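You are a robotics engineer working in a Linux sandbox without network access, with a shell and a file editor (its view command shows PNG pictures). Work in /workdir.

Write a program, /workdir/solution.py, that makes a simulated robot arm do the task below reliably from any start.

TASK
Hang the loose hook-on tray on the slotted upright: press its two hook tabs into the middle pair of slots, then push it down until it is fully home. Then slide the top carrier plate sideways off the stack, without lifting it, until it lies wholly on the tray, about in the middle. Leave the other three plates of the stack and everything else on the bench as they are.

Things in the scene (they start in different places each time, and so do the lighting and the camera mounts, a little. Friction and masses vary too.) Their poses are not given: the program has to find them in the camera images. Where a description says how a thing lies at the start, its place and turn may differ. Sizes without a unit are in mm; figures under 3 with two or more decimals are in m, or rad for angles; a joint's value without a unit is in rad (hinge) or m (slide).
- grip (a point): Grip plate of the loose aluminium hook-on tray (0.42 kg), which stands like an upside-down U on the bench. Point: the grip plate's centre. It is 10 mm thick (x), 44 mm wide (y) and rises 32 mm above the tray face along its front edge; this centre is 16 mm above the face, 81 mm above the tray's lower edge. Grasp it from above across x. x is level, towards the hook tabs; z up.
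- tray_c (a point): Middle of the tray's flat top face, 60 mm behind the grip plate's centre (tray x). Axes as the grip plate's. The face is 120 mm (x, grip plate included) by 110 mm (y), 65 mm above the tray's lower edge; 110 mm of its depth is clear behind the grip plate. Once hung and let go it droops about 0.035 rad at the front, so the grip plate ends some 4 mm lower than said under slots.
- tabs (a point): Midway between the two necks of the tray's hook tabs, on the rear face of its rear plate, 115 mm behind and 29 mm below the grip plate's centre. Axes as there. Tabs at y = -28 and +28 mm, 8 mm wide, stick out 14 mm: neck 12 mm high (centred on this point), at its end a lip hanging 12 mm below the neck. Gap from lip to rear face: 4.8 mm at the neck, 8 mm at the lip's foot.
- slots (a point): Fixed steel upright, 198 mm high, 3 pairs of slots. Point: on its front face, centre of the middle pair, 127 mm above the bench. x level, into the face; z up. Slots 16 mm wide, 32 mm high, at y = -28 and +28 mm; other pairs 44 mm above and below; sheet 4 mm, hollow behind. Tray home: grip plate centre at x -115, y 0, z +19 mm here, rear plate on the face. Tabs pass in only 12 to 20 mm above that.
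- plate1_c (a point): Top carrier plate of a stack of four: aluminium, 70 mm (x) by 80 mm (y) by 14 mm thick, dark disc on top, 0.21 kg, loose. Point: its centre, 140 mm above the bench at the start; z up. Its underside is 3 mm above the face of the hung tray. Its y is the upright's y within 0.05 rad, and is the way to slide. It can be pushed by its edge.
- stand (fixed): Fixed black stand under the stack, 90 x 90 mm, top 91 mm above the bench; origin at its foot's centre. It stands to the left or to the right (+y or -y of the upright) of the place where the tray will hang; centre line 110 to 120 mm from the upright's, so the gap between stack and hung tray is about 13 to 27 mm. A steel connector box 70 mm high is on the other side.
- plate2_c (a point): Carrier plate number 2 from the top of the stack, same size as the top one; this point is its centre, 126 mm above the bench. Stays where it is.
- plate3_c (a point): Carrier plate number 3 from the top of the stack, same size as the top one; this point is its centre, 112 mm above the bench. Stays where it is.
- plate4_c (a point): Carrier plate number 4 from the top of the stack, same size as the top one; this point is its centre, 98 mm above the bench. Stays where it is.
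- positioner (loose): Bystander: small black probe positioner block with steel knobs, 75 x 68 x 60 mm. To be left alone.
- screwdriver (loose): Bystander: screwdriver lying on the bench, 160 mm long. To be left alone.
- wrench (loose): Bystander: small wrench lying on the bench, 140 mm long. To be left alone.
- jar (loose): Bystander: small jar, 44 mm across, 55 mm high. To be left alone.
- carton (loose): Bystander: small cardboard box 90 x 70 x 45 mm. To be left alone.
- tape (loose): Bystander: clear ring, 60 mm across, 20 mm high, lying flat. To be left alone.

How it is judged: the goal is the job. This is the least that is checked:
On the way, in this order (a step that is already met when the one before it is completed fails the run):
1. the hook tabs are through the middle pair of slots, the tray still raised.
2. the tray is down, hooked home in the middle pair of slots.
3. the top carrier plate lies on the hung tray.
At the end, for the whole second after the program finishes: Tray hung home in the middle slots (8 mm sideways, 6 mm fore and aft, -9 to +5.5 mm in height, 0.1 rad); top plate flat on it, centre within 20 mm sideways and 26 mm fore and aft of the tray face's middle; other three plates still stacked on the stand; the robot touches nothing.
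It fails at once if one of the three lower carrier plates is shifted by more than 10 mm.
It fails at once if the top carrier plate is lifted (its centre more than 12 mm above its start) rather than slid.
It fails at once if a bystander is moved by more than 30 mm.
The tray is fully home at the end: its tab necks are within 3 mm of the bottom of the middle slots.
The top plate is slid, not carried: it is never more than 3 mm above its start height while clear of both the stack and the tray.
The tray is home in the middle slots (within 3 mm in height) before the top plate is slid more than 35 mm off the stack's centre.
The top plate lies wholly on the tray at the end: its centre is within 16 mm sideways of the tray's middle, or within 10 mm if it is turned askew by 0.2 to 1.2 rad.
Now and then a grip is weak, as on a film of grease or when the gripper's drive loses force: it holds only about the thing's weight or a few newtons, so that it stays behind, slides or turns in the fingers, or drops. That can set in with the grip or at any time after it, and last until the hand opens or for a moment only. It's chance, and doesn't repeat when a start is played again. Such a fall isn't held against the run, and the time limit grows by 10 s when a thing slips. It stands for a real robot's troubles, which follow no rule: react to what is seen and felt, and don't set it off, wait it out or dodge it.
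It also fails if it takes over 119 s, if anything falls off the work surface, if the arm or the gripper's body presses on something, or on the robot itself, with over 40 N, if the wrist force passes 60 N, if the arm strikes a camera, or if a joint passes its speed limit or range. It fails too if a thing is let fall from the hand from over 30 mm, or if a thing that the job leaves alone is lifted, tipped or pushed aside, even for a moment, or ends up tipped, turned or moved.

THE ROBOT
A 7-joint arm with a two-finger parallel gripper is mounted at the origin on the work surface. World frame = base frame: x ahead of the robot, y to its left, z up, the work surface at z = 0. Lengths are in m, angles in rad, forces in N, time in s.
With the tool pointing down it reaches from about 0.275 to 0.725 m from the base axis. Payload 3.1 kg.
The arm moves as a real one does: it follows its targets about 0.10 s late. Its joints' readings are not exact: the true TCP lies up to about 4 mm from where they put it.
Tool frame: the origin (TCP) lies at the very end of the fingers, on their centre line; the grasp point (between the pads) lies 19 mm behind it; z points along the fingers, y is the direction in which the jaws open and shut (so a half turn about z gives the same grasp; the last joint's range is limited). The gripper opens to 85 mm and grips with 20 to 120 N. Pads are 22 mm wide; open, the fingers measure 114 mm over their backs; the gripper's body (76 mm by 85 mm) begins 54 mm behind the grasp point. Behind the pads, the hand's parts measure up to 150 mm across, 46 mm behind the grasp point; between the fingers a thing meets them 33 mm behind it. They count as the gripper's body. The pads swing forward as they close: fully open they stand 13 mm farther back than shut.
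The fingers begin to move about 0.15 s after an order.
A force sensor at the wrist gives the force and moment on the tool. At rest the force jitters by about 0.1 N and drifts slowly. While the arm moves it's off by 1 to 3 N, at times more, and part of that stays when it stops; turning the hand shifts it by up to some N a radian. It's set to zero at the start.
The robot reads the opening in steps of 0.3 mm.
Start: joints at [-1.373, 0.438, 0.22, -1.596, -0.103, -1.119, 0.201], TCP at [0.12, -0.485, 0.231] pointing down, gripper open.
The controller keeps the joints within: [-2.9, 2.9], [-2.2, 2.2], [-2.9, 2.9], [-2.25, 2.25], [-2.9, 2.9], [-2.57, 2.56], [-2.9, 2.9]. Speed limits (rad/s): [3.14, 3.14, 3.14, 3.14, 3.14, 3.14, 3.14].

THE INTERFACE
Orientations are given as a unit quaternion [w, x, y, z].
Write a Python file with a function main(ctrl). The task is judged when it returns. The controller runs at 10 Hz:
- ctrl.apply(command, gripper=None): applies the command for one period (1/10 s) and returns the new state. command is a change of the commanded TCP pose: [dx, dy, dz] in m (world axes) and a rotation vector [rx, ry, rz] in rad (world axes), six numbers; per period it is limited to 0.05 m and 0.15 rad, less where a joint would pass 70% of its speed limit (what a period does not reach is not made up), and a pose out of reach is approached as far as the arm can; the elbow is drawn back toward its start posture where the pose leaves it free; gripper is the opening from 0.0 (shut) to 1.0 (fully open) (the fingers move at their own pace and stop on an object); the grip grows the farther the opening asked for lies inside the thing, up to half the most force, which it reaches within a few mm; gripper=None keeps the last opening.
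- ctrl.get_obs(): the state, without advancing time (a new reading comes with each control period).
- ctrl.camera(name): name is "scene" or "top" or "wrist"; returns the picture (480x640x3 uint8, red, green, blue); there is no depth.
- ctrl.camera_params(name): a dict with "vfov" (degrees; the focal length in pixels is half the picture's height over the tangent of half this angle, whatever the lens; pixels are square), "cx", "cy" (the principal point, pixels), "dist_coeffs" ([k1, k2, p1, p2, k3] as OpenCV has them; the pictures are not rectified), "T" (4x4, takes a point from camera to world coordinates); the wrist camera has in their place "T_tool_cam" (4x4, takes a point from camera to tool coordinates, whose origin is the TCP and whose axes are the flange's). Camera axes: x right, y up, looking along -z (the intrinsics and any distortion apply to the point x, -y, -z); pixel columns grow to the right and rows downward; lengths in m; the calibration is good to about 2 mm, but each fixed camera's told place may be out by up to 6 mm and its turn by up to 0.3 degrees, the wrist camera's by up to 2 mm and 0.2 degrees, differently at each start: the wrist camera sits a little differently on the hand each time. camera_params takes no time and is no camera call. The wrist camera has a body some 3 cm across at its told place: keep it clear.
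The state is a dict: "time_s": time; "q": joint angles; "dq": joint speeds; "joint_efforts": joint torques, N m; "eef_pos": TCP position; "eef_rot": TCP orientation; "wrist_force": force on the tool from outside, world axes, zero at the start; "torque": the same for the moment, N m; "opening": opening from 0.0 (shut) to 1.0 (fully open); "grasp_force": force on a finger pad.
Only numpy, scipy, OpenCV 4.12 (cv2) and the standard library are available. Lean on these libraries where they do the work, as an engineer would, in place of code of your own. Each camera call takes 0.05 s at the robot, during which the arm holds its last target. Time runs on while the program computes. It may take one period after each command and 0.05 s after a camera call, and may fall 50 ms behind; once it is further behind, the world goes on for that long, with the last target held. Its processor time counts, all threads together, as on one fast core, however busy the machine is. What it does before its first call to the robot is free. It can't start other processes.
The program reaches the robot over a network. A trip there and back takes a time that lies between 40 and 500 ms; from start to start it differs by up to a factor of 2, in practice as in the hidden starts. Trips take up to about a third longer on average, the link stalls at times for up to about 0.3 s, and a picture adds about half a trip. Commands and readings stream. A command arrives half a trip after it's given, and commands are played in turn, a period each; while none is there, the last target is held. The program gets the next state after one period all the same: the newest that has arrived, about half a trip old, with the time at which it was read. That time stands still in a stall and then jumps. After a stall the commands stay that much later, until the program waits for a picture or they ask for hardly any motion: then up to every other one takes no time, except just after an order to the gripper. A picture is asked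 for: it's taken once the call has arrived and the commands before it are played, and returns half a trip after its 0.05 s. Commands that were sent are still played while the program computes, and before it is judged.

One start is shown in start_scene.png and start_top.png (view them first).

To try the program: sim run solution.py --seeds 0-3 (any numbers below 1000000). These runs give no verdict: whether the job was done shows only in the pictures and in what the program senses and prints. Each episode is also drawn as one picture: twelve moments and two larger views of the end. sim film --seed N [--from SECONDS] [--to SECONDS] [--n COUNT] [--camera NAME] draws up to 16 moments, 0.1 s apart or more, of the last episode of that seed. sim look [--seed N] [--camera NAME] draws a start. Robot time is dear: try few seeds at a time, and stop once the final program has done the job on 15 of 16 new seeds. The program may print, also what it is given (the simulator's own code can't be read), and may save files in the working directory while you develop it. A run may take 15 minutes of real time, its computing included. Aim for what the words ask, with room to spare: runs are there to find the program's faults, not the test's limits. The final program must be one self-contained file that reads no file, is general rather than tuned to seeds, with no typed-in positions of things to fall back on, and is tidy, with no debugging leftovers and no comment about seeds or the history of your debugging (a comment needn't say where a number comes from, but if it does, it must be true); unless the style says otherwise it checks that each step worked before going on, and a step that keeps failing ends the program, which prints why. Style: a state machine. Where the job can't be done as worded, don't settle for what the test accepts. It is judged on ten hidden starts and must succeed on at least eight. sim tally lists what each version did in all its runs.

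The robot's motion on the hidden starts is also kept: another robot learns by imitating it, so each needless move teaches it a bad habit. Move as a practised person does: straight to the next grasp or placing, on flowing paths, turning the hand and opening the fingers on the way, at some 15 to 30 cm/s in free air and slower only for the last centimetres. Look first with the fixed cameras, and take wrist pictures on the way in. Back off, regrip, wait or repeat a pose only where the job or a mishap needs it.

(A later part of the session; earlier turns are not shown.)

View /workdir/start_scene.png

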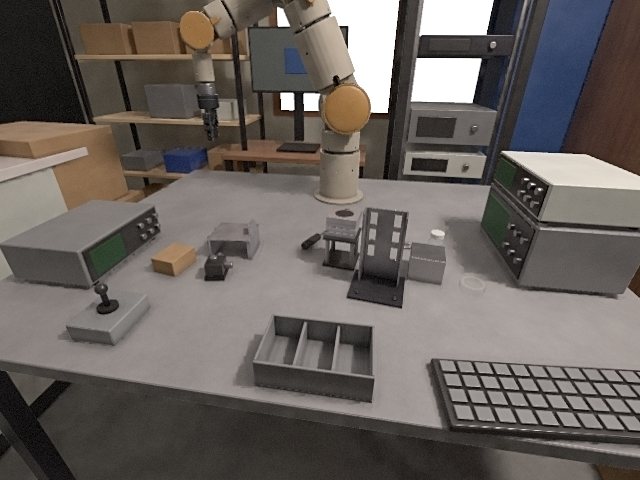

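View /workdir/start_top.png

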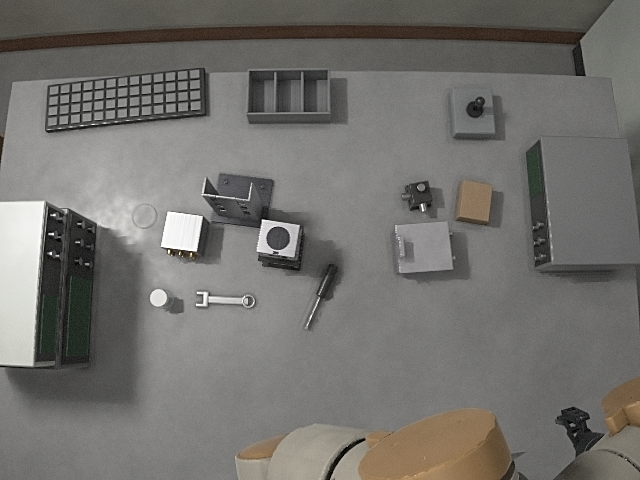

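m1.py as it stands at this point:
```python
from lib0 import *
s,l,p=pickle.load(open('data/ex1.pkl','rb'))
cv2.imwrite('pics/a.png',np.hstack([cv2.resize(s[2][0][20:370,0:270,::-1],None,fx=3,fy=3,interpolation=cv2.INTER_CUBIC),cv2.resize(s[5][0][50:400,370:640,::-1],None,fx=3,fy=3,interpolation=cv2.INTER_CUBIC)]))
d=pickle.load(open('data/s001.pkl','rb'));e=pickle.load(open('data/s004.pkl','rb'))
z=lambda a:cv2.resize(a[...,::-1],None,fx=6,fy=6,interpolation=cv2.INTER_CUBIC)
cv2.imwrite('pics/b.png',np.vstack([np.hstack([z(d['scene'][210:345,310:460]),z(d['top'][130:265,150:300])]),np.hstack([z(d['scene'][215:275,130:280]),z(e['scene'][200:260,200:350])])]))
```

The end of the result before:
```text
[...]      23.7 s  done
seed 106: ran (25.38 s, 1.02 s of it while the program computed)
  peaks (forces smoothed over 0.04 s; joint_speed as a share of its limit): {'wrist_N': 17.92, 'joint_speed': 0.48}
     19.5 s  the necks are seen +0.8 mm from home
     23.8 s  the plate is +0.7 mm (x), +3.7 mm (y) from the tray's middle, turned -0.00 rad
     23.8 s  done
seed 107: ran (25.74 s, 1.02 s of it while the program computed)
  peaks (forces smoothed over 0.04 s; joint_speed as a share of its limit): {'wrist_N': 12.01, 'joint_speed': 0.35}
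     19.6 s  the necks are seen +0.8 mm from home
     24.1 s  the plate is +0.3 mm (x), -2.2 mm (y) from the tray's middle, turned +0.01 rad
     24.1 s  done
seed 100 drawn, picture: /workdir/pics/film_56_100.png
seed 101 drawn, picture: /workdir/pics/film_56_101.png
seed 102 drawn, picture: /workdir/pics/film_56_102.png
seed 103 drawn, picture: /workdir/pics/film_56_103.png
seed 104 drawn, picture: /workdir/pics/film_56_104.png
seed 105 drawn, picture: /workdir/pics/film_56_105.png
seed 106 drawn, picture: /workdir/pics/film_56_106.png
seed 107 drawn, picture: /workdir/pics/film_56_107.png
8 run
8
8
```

```bash
cd /workdir; cat > cmp.py <<'E'
import sys,subprocess,glob,cv2,numpy as np,os
L=[]
for s in range(int(sys.argv[1]),int(sys.argv[2])+1):
    p=subprocess.run(['sim','look','--seed',str(s),'--camera','top'],capture_output=True,text=True).stdout.split()[-1]
    f=cv2.imread(max(glob.glob(f'pics/film_*_{s}.png'),key=os.path.getmtime));e=cv2.resize(f[-450:,600:],(640,480),interpolation=cv2.INTER_CUBIC);a=cv2.imread(p)
    g=lambda x:cv2.cvtColor(x,cv2.COLOR_BGR2GRAY)
    o=np.dstack([g(e),g(e),g(a)])[110:370,90:550];o=cv2.resize(o,(566,320));w=cv2.resize(f[-450:,:600],(427,320))
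    cv2.putText(o,str(s),(5,20),0,.7,(0,255,255),2);L.append(np.hstack([o,w]))
cv2.imwrite('pics/a.png',np.vstack([np.hstack(L[i:i+2]) for i in range(0,len(L),2)]))
E
python3 cmp.py 100 107; sed -n '/^# .* the job/,$p' solution.py
```

View /workdir/pics/a.png

```text
# ---------------------------------------------------------------- the job

GAP_APPROACH, GAP_RELEASE, GAP_PUSH = 40 * MM, 28 * MM, 14 * MM
TIP_DEPTH = 10.5            # fingertips below the grip plate's centre, mm
HOME_X, HOME_Z = -115, 19   # the grip plate's centre in the upright's axes, mm
ENTRY_Z = HOME_Z + 16
STANDOFF_X, CARRY_Z = HOME_X - 30, ENTRY_Z + 4
ENTRY_TRIALS = ((0, 0), (0, 1.5), (0, -2), (2, 0), (-2, 0))   # y, z offsets of successive tries, mm
PUSH_X = -57                # the fingers' line: the tray's middle, and clear of the upright
PUSH_REACH = 40 + 11        # half the plate plus half a pad, mm
MAX_TRIES = 6
TRAY_FOOTPRINT = Model([level_rect(-5, 115, -55, 55, 0), level_rect(115, 129, -32, 32, 0)], [], 8).points


class Failure(Exception):
    pass


def hung(upright):
    """Where the tray comes to rest in the middle slots: it droops about its rear plate's lower edge."""
    return at(nudged(at(upright, 0, 0, HOME_Z - 81), np.array([0, 0, 0, 0, -0.04, 0])), HOME_X, 0, 81)


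def clearances(xy, yaw, blocks):
    """Level distance of the tray from (pose, half sizes in mm) blocks, at each place along a route."""
    x, y, c, s = *TRAY_FOOTPRINT[:, :2].T, np.cos(yaw)[:, None], np.sin(yaw)[:, None]
    points = np.stack([xy[:, :1] + c * x - s * y, xy[:, 1:] + s * x + c * y], -1)
    outside = [np.maximum(np.abs((points - T[:2, 3]) @ T[:2, :2]) - np.array(half) * MM, 0) for T, half in blocks]
    return np.sqrt(np.square(outside).sum(-1).min((0, 2)))


def clearance(tray, blocks):
    return clearances(tray[None, :2, 3], np.array([yaw_of(tray)]), blocks)[0]


def tall_blocks(plate, upright):
    return [(plate, (47, 43)), (at(upright, 22, 0, 0), (22, 50))]


def plan_route(start, end, turn, plate, upright):
    """Tray poses along the quickest level Bezier curve that keeps it clear and within reach.

    The tray would pass above the connector box, but it goes round: a fall onto the box topples it."""
    t = np.linspace(0, 1, 25)[:, None]
    a, d, ahead = start[:2, 3], end[:2, 3], end[:2, 0]
    side = np.sign(relative(upright, plate)[1, 3])
    tall, box = tall_blocks(plate, upright), [(at(upright, -55, -115 * side, 0), (35, 35))]
    enough = min(clearance(end, tall) - 2 * MM, 13 * MM)
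    beyond = np.sign((d - a) @ end[:2, 1]) * end[:2, 1]
    run_in = min(1.0, np.linalg.norm(d - a) / 0.15)
    options = []
    for pull, back, wide, share in itertools.product((0, 0.06, 0.12, 0.18, 0.25, 0.32), (0.1, 0.14, 0.18, 0.22, 0.26),
                                                     (0, 0.03, 0.06, 0.1), (0.85, 0.6, 0.4)):
        c = d - run_in * back * ahead + run_in * wide * beyond
        b = 0.65 * a + 0.35 * c - pull * ahead
        xy = (1 - t) ** 3 * a + 3 * t * (1 - t) ** 2 * b + 3 * t ** 2 * (1 - t) * c + t ** 3 * d
        steps = np.linalg.norm(np.diff(xy, axis=0), axis=1)
        yaw = yaw_of(start) + turn * np.minimum(np.r_[0, steps.cumsum()] / steps.sum() / share, 1)
        options.append((np.maximum(steps / CARRY, np.abs(np.diff(yaw)) / TURN_RATE).sum(), xy, yaw))
    rated = []
    for _, xy, yaw in sorted(options, key=lambda option: option[0]):
        too_near = np.maximum(enough - clearances(xy, yaw, tall), 0)
        over_box = np.maximum(2 * MM - clearances(xy, yaw, box), 0)
        out_of_reach = np.maximum(min(0.28, np.linalg.norm(a) - MM) - np.linalg.norm(xy, axis=1), 0)
        rated.append(((xy, yaw), -np.sum(too_near + 0.3 * out_of_reach + 0.1 * over_box)))
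        if rated[-1][1] == 0:
            break
    xy, yaw = best_of(rated)[0]
    if clearances(xy, yaw, tall).min() < min(4 * MM, clearance(start, tall) / 2):
        raise Failure("there is no clear way round the stack")
    return [pose([*p, end[2, 3]], angle) for p, angle in zip(xy, yaw)]


class Job:
    """The state machine: each state is a method that returns the next state, or None when done.

    survey > approach > grasp > carry > align > insert > seat > release > inspect > push > verify
    After a mishap: check_grip, put_down, search, back_out, press."""

    def __init__(self, ctrl):
        self.arm = Arm(ctrl)
        self.tries = collections.Counter()
        self.tray = self.plate = self.upright = None    # poses in the arm's own coordinates
        self.surveyed_tray = None   # the tray as the top camera first placed it
        self.turn = 0.0             # the hand's yaw relative to the tray
        self.held = None            # the tray in tool axes
        self.pick = None            # where the tray was last picked up
        self.route = []             # tray poses from above there to the upright
        self.rest_force = np.zeros(3)
        self.blocked_entries = 0
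        self.push_level = 0.0       # the top plate's centre on the stack, mm above the middle slots

    def run(self):
        state = self.survey
        while state:
            self.tries[state.__name__] += 1
            if self.tries[state.__name__] > MAX_TRIES:
                raise Failure(f"the step '{state.__name__}' keeps failing")
            self.say(state.__name__)
            state = state()

    # ---- helpers

    def say(self, text):
        print(f"{self.arm.obs['time_s']:5.1f} s  {text}")

    def ideal_grip(self):
        return np.linalg.inv(pose([0, 0, -TIP_DEPTH * MM], self.turn) @ HAND_DOWN)

    def turning_cost(self, turn):
        """Radians that the hand must turn to fetch and hang the tray, gripped this way round."""
        gripping, hanging = (at(T, x, 0, 0, turn) @ HAND_DOWN for T, x in ((self.tray, 0), (self.upright, HOME_X)))
        yaws = [self.arm.target[3], self.arm.coordinates(gripping)[3], self.arm.coordinates(hanging)[3]]
        near_limit = abs(self.arm.wrist_angle(gripping)) > 2.65
        narrow_view = turn > 0      # the wrist camera sits off centre and then sees less of the slots
        return np.abs(np.diff(yaws)).sum() + 100 * near_limit + 1.0 * narrow_view

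    def hand_for(self, tray):
        return tray @ np.linalg.inv(self.held)

    def holding_at(self, x, y, z):
        """The hand pose that puts the held grip plate at x, y, z mm in the upright's axes."""
        return self.hand_for(at(self.upright, x, y, z))

    def over(self, x, y, z):
        """The hand, turned as it hangs the tray, at x, y, z mm in the upright's axes."""
        return at(self.upright, x, y, z, self.turn) @ HAND_DOWN

    def place_of(self, T):
        """Where T is in the upright's axes, mm."""
        return relative(self.upright, T)[:3, 3] / MM

    def stack_side(self):
        return np.sign(self.place_of(self.plate)[1])

    def vantage(self):
        """Where the wrist camera sees the hung tray, the slots and the stack."""
        return self.over(-80, 50 * self.stack_side() - 55 * np.sign(self.turn), 65)

    def force(self):
        """Change of the wrist force since self.rest_force, in the upright's axes."""
        return (self.arm.obs["wrist_force"] - self.rest_force) @ self.upright[:3, :3]

    def bumped(self):
        return np.linalg.norm(self.arm.obs["wrist_force"]) > 22

    def grip_firm(self):
        return 7 * MM < self.arm.gap < 12 * MM and self.arm.obs["grasp_force"] > 25

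    def grip_empty(self):
        return self.arm.gap < 5 * MM

    def measure_grip(self, view):
        """Update self.held from a wrist picture; False if the grip is not fit to go on with."""
        if self.grip_empty():
            return False
        tray, score = fit_held_tray(view, self.arm.hand @ self.held)
        if score < FOUND:
            return False
        self.held = relative(self.arm.hand, tray)
        slip = relative(self.ideal_grip(), self.held)
        return self.grip_firm() and np.linalg.norm(slip[:3, 3]) < 9 * MM and np.linalg.norm(rotvec(slip)) < 0.1

    def route_index(self):
        """The place on the route that is nearest to the held tray."""
        gaps = np.array([self.arm.coordinates(self.hand_for(T)) - self.arm.target for T in self.route])
        return int(np.linalg.norm(gaps * [1, 1, 0, 0.1, 0, 0], axis=1).argmin())

    def within_grasp(self, tray):
        """Whether a tray here would be free of the stack and the upright, with room for the fingers."""
        tall = tall_blocks(self.plate, self.upright)
        return min(clearance(tray, tall), clearance(at(tray, -40, 0, 0), tall)) > 0

    # ---- states: fetching the tray

    def survey(self):
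        """Find everything roughly with the fixed cameras."""
        top, scene = self.arm.look("top"), self.arm.look("scene")
        self.plate, self.upright, station_score = find_station(top)
        self.tray, tray_score = find_tray(top, *WORKSPACE, scene)
        if min(station_score, tray_score) < FOUND - 0.06:
            self.say("the tray or the upright is not seen")
            return self.survey
        self.surveyed_tray = self.tray
        self.arm.adopt_reading()
        return self.approach

    def approach(self):
        """Go above the grip plate and measure the tray with the wrist camera."""
        arm = self.arm
        self.turn = min((-np.pi / 2, np.pi / 2), key=self.turning_cost)
        self.held = self.ideal_grip()
        above = self.hand_for(at(self.tray, 0, 0, 55))
        legs = [(above, FAST)]
        if self.tries["search"] and arm.target[2] > 0.2:    # keep above the upright until over the tray
            legs.insert(0, (pose([0, 0, 0.205 - above[2, 3]]) @ above, FAST))
        arm.move(legs, GAP_APPROACH)
        view = arm.look("wrist")
        tray, score = fit_standing_tray(view, self.tray)
        surveyed, self.surveyed_tray = self.surveyed_tray, None
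        if score < FOUND + 0.04:
            return self.search
        if surveyed is not None:    # the top camera is out by about as much at the upright as here
            shift = pose([*(at(tray, 55, 0, 0) - at(surveyed, 55, 0, 0))[:2, 3], 0])
            self.upright, self.plate = shift @ self.upright, shift @ self.plate
        far = np.linalg.norm((tray - self.tray)[:3, 3]) > 25 * MM
        self.tray = tray
        return self.approach if far else self.grasp

    def grasp(self):
        """Come down round the grip plate and close on it."""
        arm = self.arm
        standoff = at(self.upright, STANDOFF_X, -5 * self.stack_side(), CARRY_Z)
        turn = arm.coordinates(self.hand_for(standoff))[3] - arm.coordinates(self.hand_for(self.tray))[3]
        if not arm.move([(self.hand_for(at(self.tray, 0, 0, 28)), BRISK), (self.hand_for(self.tray), 0.09)],
                        stop=self.bumped):
            return self.approach
        arm.step(gap=0.0)
        self.pick, self.route = self.tray, plan_route(self.tray, standoff, turn, self.plate, self.upright)
        arm.wait(2, until=lambda: self.grip_firm() or self.grip_empty())
        if not self.grip_firm():
            self.say("no firm grip")
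            arm.wait(0.4, GAP_APPROACH)
            return self.approach
        return self.carry

    def carry(self):
        """Lift the tray and swing it round to just in front of the slots."""
        end = self.route[-1][:3, 3]
        legs = [(self.hand_for(T), np.clip(2.5 * np.linalg.norm(T[:3, 3] - end), 0.1, CARRY))
                for T in self.route[self.route_index():]]
        legs[0] = legs[0][0], min(legs[0][1], 0.2)
        if self.arm.target[2] < self.pick[2, 3]:
            legs.insert(0, (pose([0, 0, 6 * MM]) @ self.hand_for(self.pick), 0.04))
        if self.arm.move(legs, stop=lambda: not self.grip_firm() or self.bumped()):
            return self.align
        return self.check_grip

    # ---- states: hanging it

    def align(self):
        """Measure the held tray and the slots in one wrist picture."""
        arm = self.arm
        view = arm.look("wrist")
        if not self.measure_grip(view):
            self.tray = arm.hand @ self.held
            return self.search if self.grip_empty() else self.put_down
        others = [(TRAY, arm.hand @ self.held), (STACK, self.plate)]
        grid = spans(x=(11, 1.25), y=(11, 1.25), z=(3, 3), yaw=(0.03, 0.03))
        upright, score = view.locate(UPRIGHT, self.upright, grid, spread(8, 3, 0.003, 0.03), others, starts=4)
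        if score < FOUND - 0.08:
            self.say("the slots are not seen")
            arm.move([(pose([0, 0, 8 * MM]) @ arm.hand, SLOW)])
            return self.align
        self.plate = upright @ relative(self.upright, self.plate)
        self.upright = upright
        self.rest_force = arm.obs["wrist_force"]
        return self.insert

    def insert(self):
        """Feel the tabs through the slots until the rear plate is at the face."""
        arm = self.arm
        y, z = ENTRY_TRIALS[self.blocked_entries % len(ENTRY_TRIALS)] + np.array([0, ENTRY_Z])
        arm.move([(self.holding_at(HOME_X - 18, y, z), SLOW)])
        arm.feel(self.holding_at(HOME_X - 1.5, y, z), lambda: self.force()[0] < -6 or self.grip_empty(),
                 10 * MM, 3 * MM)
        if self.grip_empty():
            return self.release
        return self.seat if self.place_of(arm.hand @ self.held)[0] > HOME_X - 5 else self.back_out

    def seat(self):
        """Push the tray down until the necks bear on the bottom of the slots."""
        arm = self.arm
        y = self.place_of(arm.hand @ self.held)[1]

        def bottomed():
            return self.force()[2] > 9 or self.bumped()

        if arm.feel(self.holding_at(HOME_X - 1.5, y, HOME_Z - 1.5), bottomed, 9 * MM, 2.5 * MM):
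            arm.feel(self.holding_at(HOME_X - 1.5, y, HOME_Z - 9), bottomed, 3 * MM)
        on_the_sill = self.place_of(arm.hand @ self.held)[2] > HOME_Z + 8
        return self.back_out if on_the_sill else self.release

    def release(self):
        """Ease off, let go and rise towards the stack."""
        self.arm.step(self.arm.coordinates(self.arm.hand), GAP_RELEASE)
        self.arm.wait(0.2)
        self.arm.move([(self.over(HOME_X, 0, 48), BRISK), (self.vantage(), FAST)])
        return self.inspect

    def inspect(self):
        """See that the tray hangs home, and measure the top plate."""
        view = self.arm.look("wrist")
        home = hung(self.upright)
        upright, _ = view.locate(UPRIGHT, self.upright, spans(x=(3, 1.5), y=(3, 1.5), z=(2, 2)),
                                 spread(4, 3, 0.003, 0.02), [(TRAY, home), (STACK, self.plate)])
        plate, plate_score = view.locate(PLATE, self.plate, spans(x=(8, 2), y=(8, 2), yaw=(0.04, 0.04)),
                                         spread(10, 4, 0.003, 0.1))
        tray, tray_score = best_of(view.locate(TRAY, at(hung(upright), 0, 0, z), spans(x=(2, 2), y=(6, 1.5), z=(4, 2)),
                                               spread(4, 6, 0.015, 0.02), [(STACK, plate), (UPRIGHT, upright)])
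                                   for z in (0, 10))
        if tray_score < FOUND:
            self.say("the tray is not on the upright")
            self.tray = at(self.upright, STANDOFF_X, 0, 0)
            return self.search
        if plate_score < FOUND:
            self.say("the top plate is not seen")
            return self.inspect
        self.upright, self.plate, self.tray = upright, plate, tray
        # Both the slots and the plate tell how high the necks are: at home, 10 and 23 mm below them.
        necks = self.place_of(at(tray, 115, 0, -29))[2]
        raised = necks + (10 + 23 - self.place_of(plate)[2]) / 2
        self.say(f"the necks are seen {raised:+.1f} mm from home")
        if raised > 3:
            return self.press
        # The plate's known height and its measured height are each a few millimetres out.
        self.push_level = (0.4 * PLATE_HEIGHT + 0.6 * (plate[2, 3] + MM) - upright[2, 3]) / MM
        return self.push

    # ---- states: sliding the plate

    def push(self):
        """Slide the top plate to the tray's middle with both fingertips on its outer edge.

        The fingers meet it high, because the arm dips as it changes direction, and sink on the
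        way, because the plate drops as it leaves the stack."""
        x, y, _ = self.place_of(self.plate)
        goal = self.place_of(at(self.tray, 60, 0, 0))[1]
        side = np.sign(y - goal)
        start_x = min(x, PUSH_X)
        end_x = min(start_x + PUSH_X - x, PUSH_X)
        start, end = y + side * PUSH_REACH, goal + side * (PUSH_REACH - 4)
        low = self.push_level - 2.3 - min(self.tries["push"] - 1, 1.5)
        high = low + (4 if abs(y) > 60 else 1)
        above = self.push_level + 28
        self.arm.move([(self.over(start_x, start + 17 * side, above), FAST),
                       (self.over(start_x, start + 12 * side, high), 0.09),
                       (self.over(start_x, start - 4 * side, high), SLOW),
                       (self.over((start_x + end_x) / 2, (start + end) / 2, low), 0.08),
                       (self.over(end_x, end, low), 0.07),
                       (self.over(end_x, end + 7 * side, low + 3), 0.04),
                       (self.over(end_x - 12, end + 7 * side, 45), BRISK),
                       (self.over(-80, goal - 30 * np.sign(self.turn), 70), FAST)], GAP_PUSH, self.bumped)
        if self.bumped():
            self.say("the push met resistance")
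            self.arm.move([(at(self.arm.hand, 0, 0, -50), BRISK), (self.over(-80, goal, 70), BRISK)])
        return self.verify

    def verify(self):
        """See that the tray is still in place and that the plate lies in its middle."""
        view = self.arm.look("wrist")
        grid = spans(x=(16, 2), y=(24, 2), yaw=(0.2, 0.05))
        last = relative(self.tray, self.plate)[1, 3] / MM
        for y, z in ((0, -9), (0.4 * last, -6), (0.7 * last, -3), (last, -3)):
            plate, score = view.locate(PLATE, at(self.tray, 60, y, z), grid, spread(30, 3, 0.015, 0.3))
            if score > FOUND + 0.15:
                break
        tray, tray_score = view.locate(TRAY, self.tray, spans(x=(4, 2), y=(6, 2)), spread(5, 3, 0.02, 0.02),
                                       [(PLATE, plate), (UPRIGHT, self.upright)])
        if min(score, tray_score + 0.06) < FOUND:
            self.say("the plate or the tray is not seen")
            return self.verify
        self.plate, self.tray = plate, tray
        lie = relative(at(tray, 60, 0, -9), plate)
        x, y, _ = lie[:3, 3] / MM
        self.say(f"the plate is {x:+.1f} mm (x), {y:+.1f} mm (y) from the tray's middle, turned {yaw_of(lie):+.2f} rad")
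        if abs(y) > 9:
            return self.push
        if abs(x) > 20:
            raise Failure("the plate lies too far fore or aft, and a sideways push cannot mend that")
        self.say("done")
        return None

    # ---- states: mishaps

    def check_grip(self):
        """The grip changed on the way: go on only if the tray still sits well in the fingers."""
        self.tray = self.arm.hand @ self.held
        self.arm.wait(0.3, until=self.grip_empty)
        if self.grip_firm() and self.measure_grip(self.arm.look("wrist")):
            return self.carry
        return self.search if self.grip_empty() else self.put_down

    def put_down(self):
        """Take a badly held tray back to where it stood, which is known to be clear, for a new grip."""
        arm = self.arm
        feet = np.array(list(itertools.product((-5, 115), (-50, 50), [-81]))) * MM
        seen_sag = -81 - transform(relative(self.ideal_grip(), self.held), feet)[:, 2].min() / MM
        felt_sag = 5 * (arm.gap / MM - 10)      # a tray that tips prises the fingers apart
        sag = np.clip(max(seen_sag, felt_sag), 0, 50) + 6
        self.held = self.ideal_grip()
        legs = [(self.hand_for(at(T, 0, 0, sag)), 0.2) for T in self.route[:self.route_index()][::-1]]
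        arm.move([*legs, (self.hand_for(at(self.pick, 0, 0, sag + 10)), BRISK)],
                 stop=lambda: self.grip_empty() or self.bumped())
        if self.grip_empty():
            self.tray = arm.hand @ self.held
            return self.search
        if self.bumped():
            arm.move([(at(arm.hand, 0, 0, -15), BRISK)])
            arm.wait(1, until=lambda: not self.bumped())
            return self.put_down
        arm.feel(self.hand_for(self.pick), lambda: arm.obs["wrist_force"][2] > 8, 10 * MM, 3 * MM)
        arm.wait(0.4, GAP_APPROACH)
        self.tray = self.pick
        return self.approach

    def search(self):
        """Find a lost tray: below where it was last known to be, or else with the fixed cameras."""
        arm, height = self.arm, 0.24
        self.held = self.ideal_grip()
        guess = pose([*self.tray[:2, 3], height], yaw_of(self.tray))
        lookout = self.hand_for(at(guess, 30, -25 * np.sign(self.turn), 0))
        risen = arm.commanded()
        risen[2, 3] = max(risen[2, 3], height - 0.025)
        arm.move([(risen, FAST), (lookout, FAST)], GAP_APPROACH)
        view = arm.look("wrist")
        tray, score = fit_standing_tray(view, find_tray(view, at(guess, 55, 0, 0)[:2, 3], 0.25)[0])
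        if score < FOUND + 0.08 or not self.within_grasp(tray):
            aside = 0.35 if np.arctan2(lookout[1, 3], lookout[0, 3]) < -0.3 else -0.35
            arm.move([(pose([0, 0, 0.02], k * aside) @ lookout, FAST) for k in (1, 2)])
            tray, score = find_tray(arm.look("top"), *WORKSPACE, arm.look("scene"))
            if score < FOUND or not self.within_grasp(tray):
                raise Failure("the tray is not seen standing on its legs where the fingers can reach it")
        self.tray = tray
        return self.approach

    def back_out(self):
        """The tabs missed the slots: draw back and measure again."""
        self.blocked_entries += 1
        x, y, z = self.place_of(self.arm.hand @ self.held)
        self.arm.move([(self.holding_at(x - 1, y, max(z, ENTRY_Z)), SLOW), (self.holding_at(x - 1, y, ENTRY_Z), SLOW),
                       (self.holding_at(STANDOFF_X, y, ENTRY_Z), SLOW), (self.holding_at(STANDOFF_X, 0, CARRY_Z), SLOW)])
        return self.align

    def press(self):
        """The tray hangs short of home: push its face down with the shut fingers."""
        arm = self.arm
        face = self.place_of(at(self.tray, 58, 0, -16))[2]
        arm.move([(self.over(PUSH_X, 0, 45), FAST), (self.over(PUSH_X, 0, face + 7), 0.08)], 0.0)
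        self.rest_force = arm.obs["wrist_force"]
        arm.feel(self.over(PUSH_X, 0, HOME_Z - 23), lambda: self.force()[2] > 6, 4 * MM)
        arm.step(arm.coordinates(arm.hand))
        arm.move([(self.over(PUSH_X, 0, 45), BRISK), (self.vantage(), FAST)])
        return self.inspect


def main(ctrl):
    try:
        Job(ctrl).run()
    except Failure as reason:
        print("Stopped:", reason)
```

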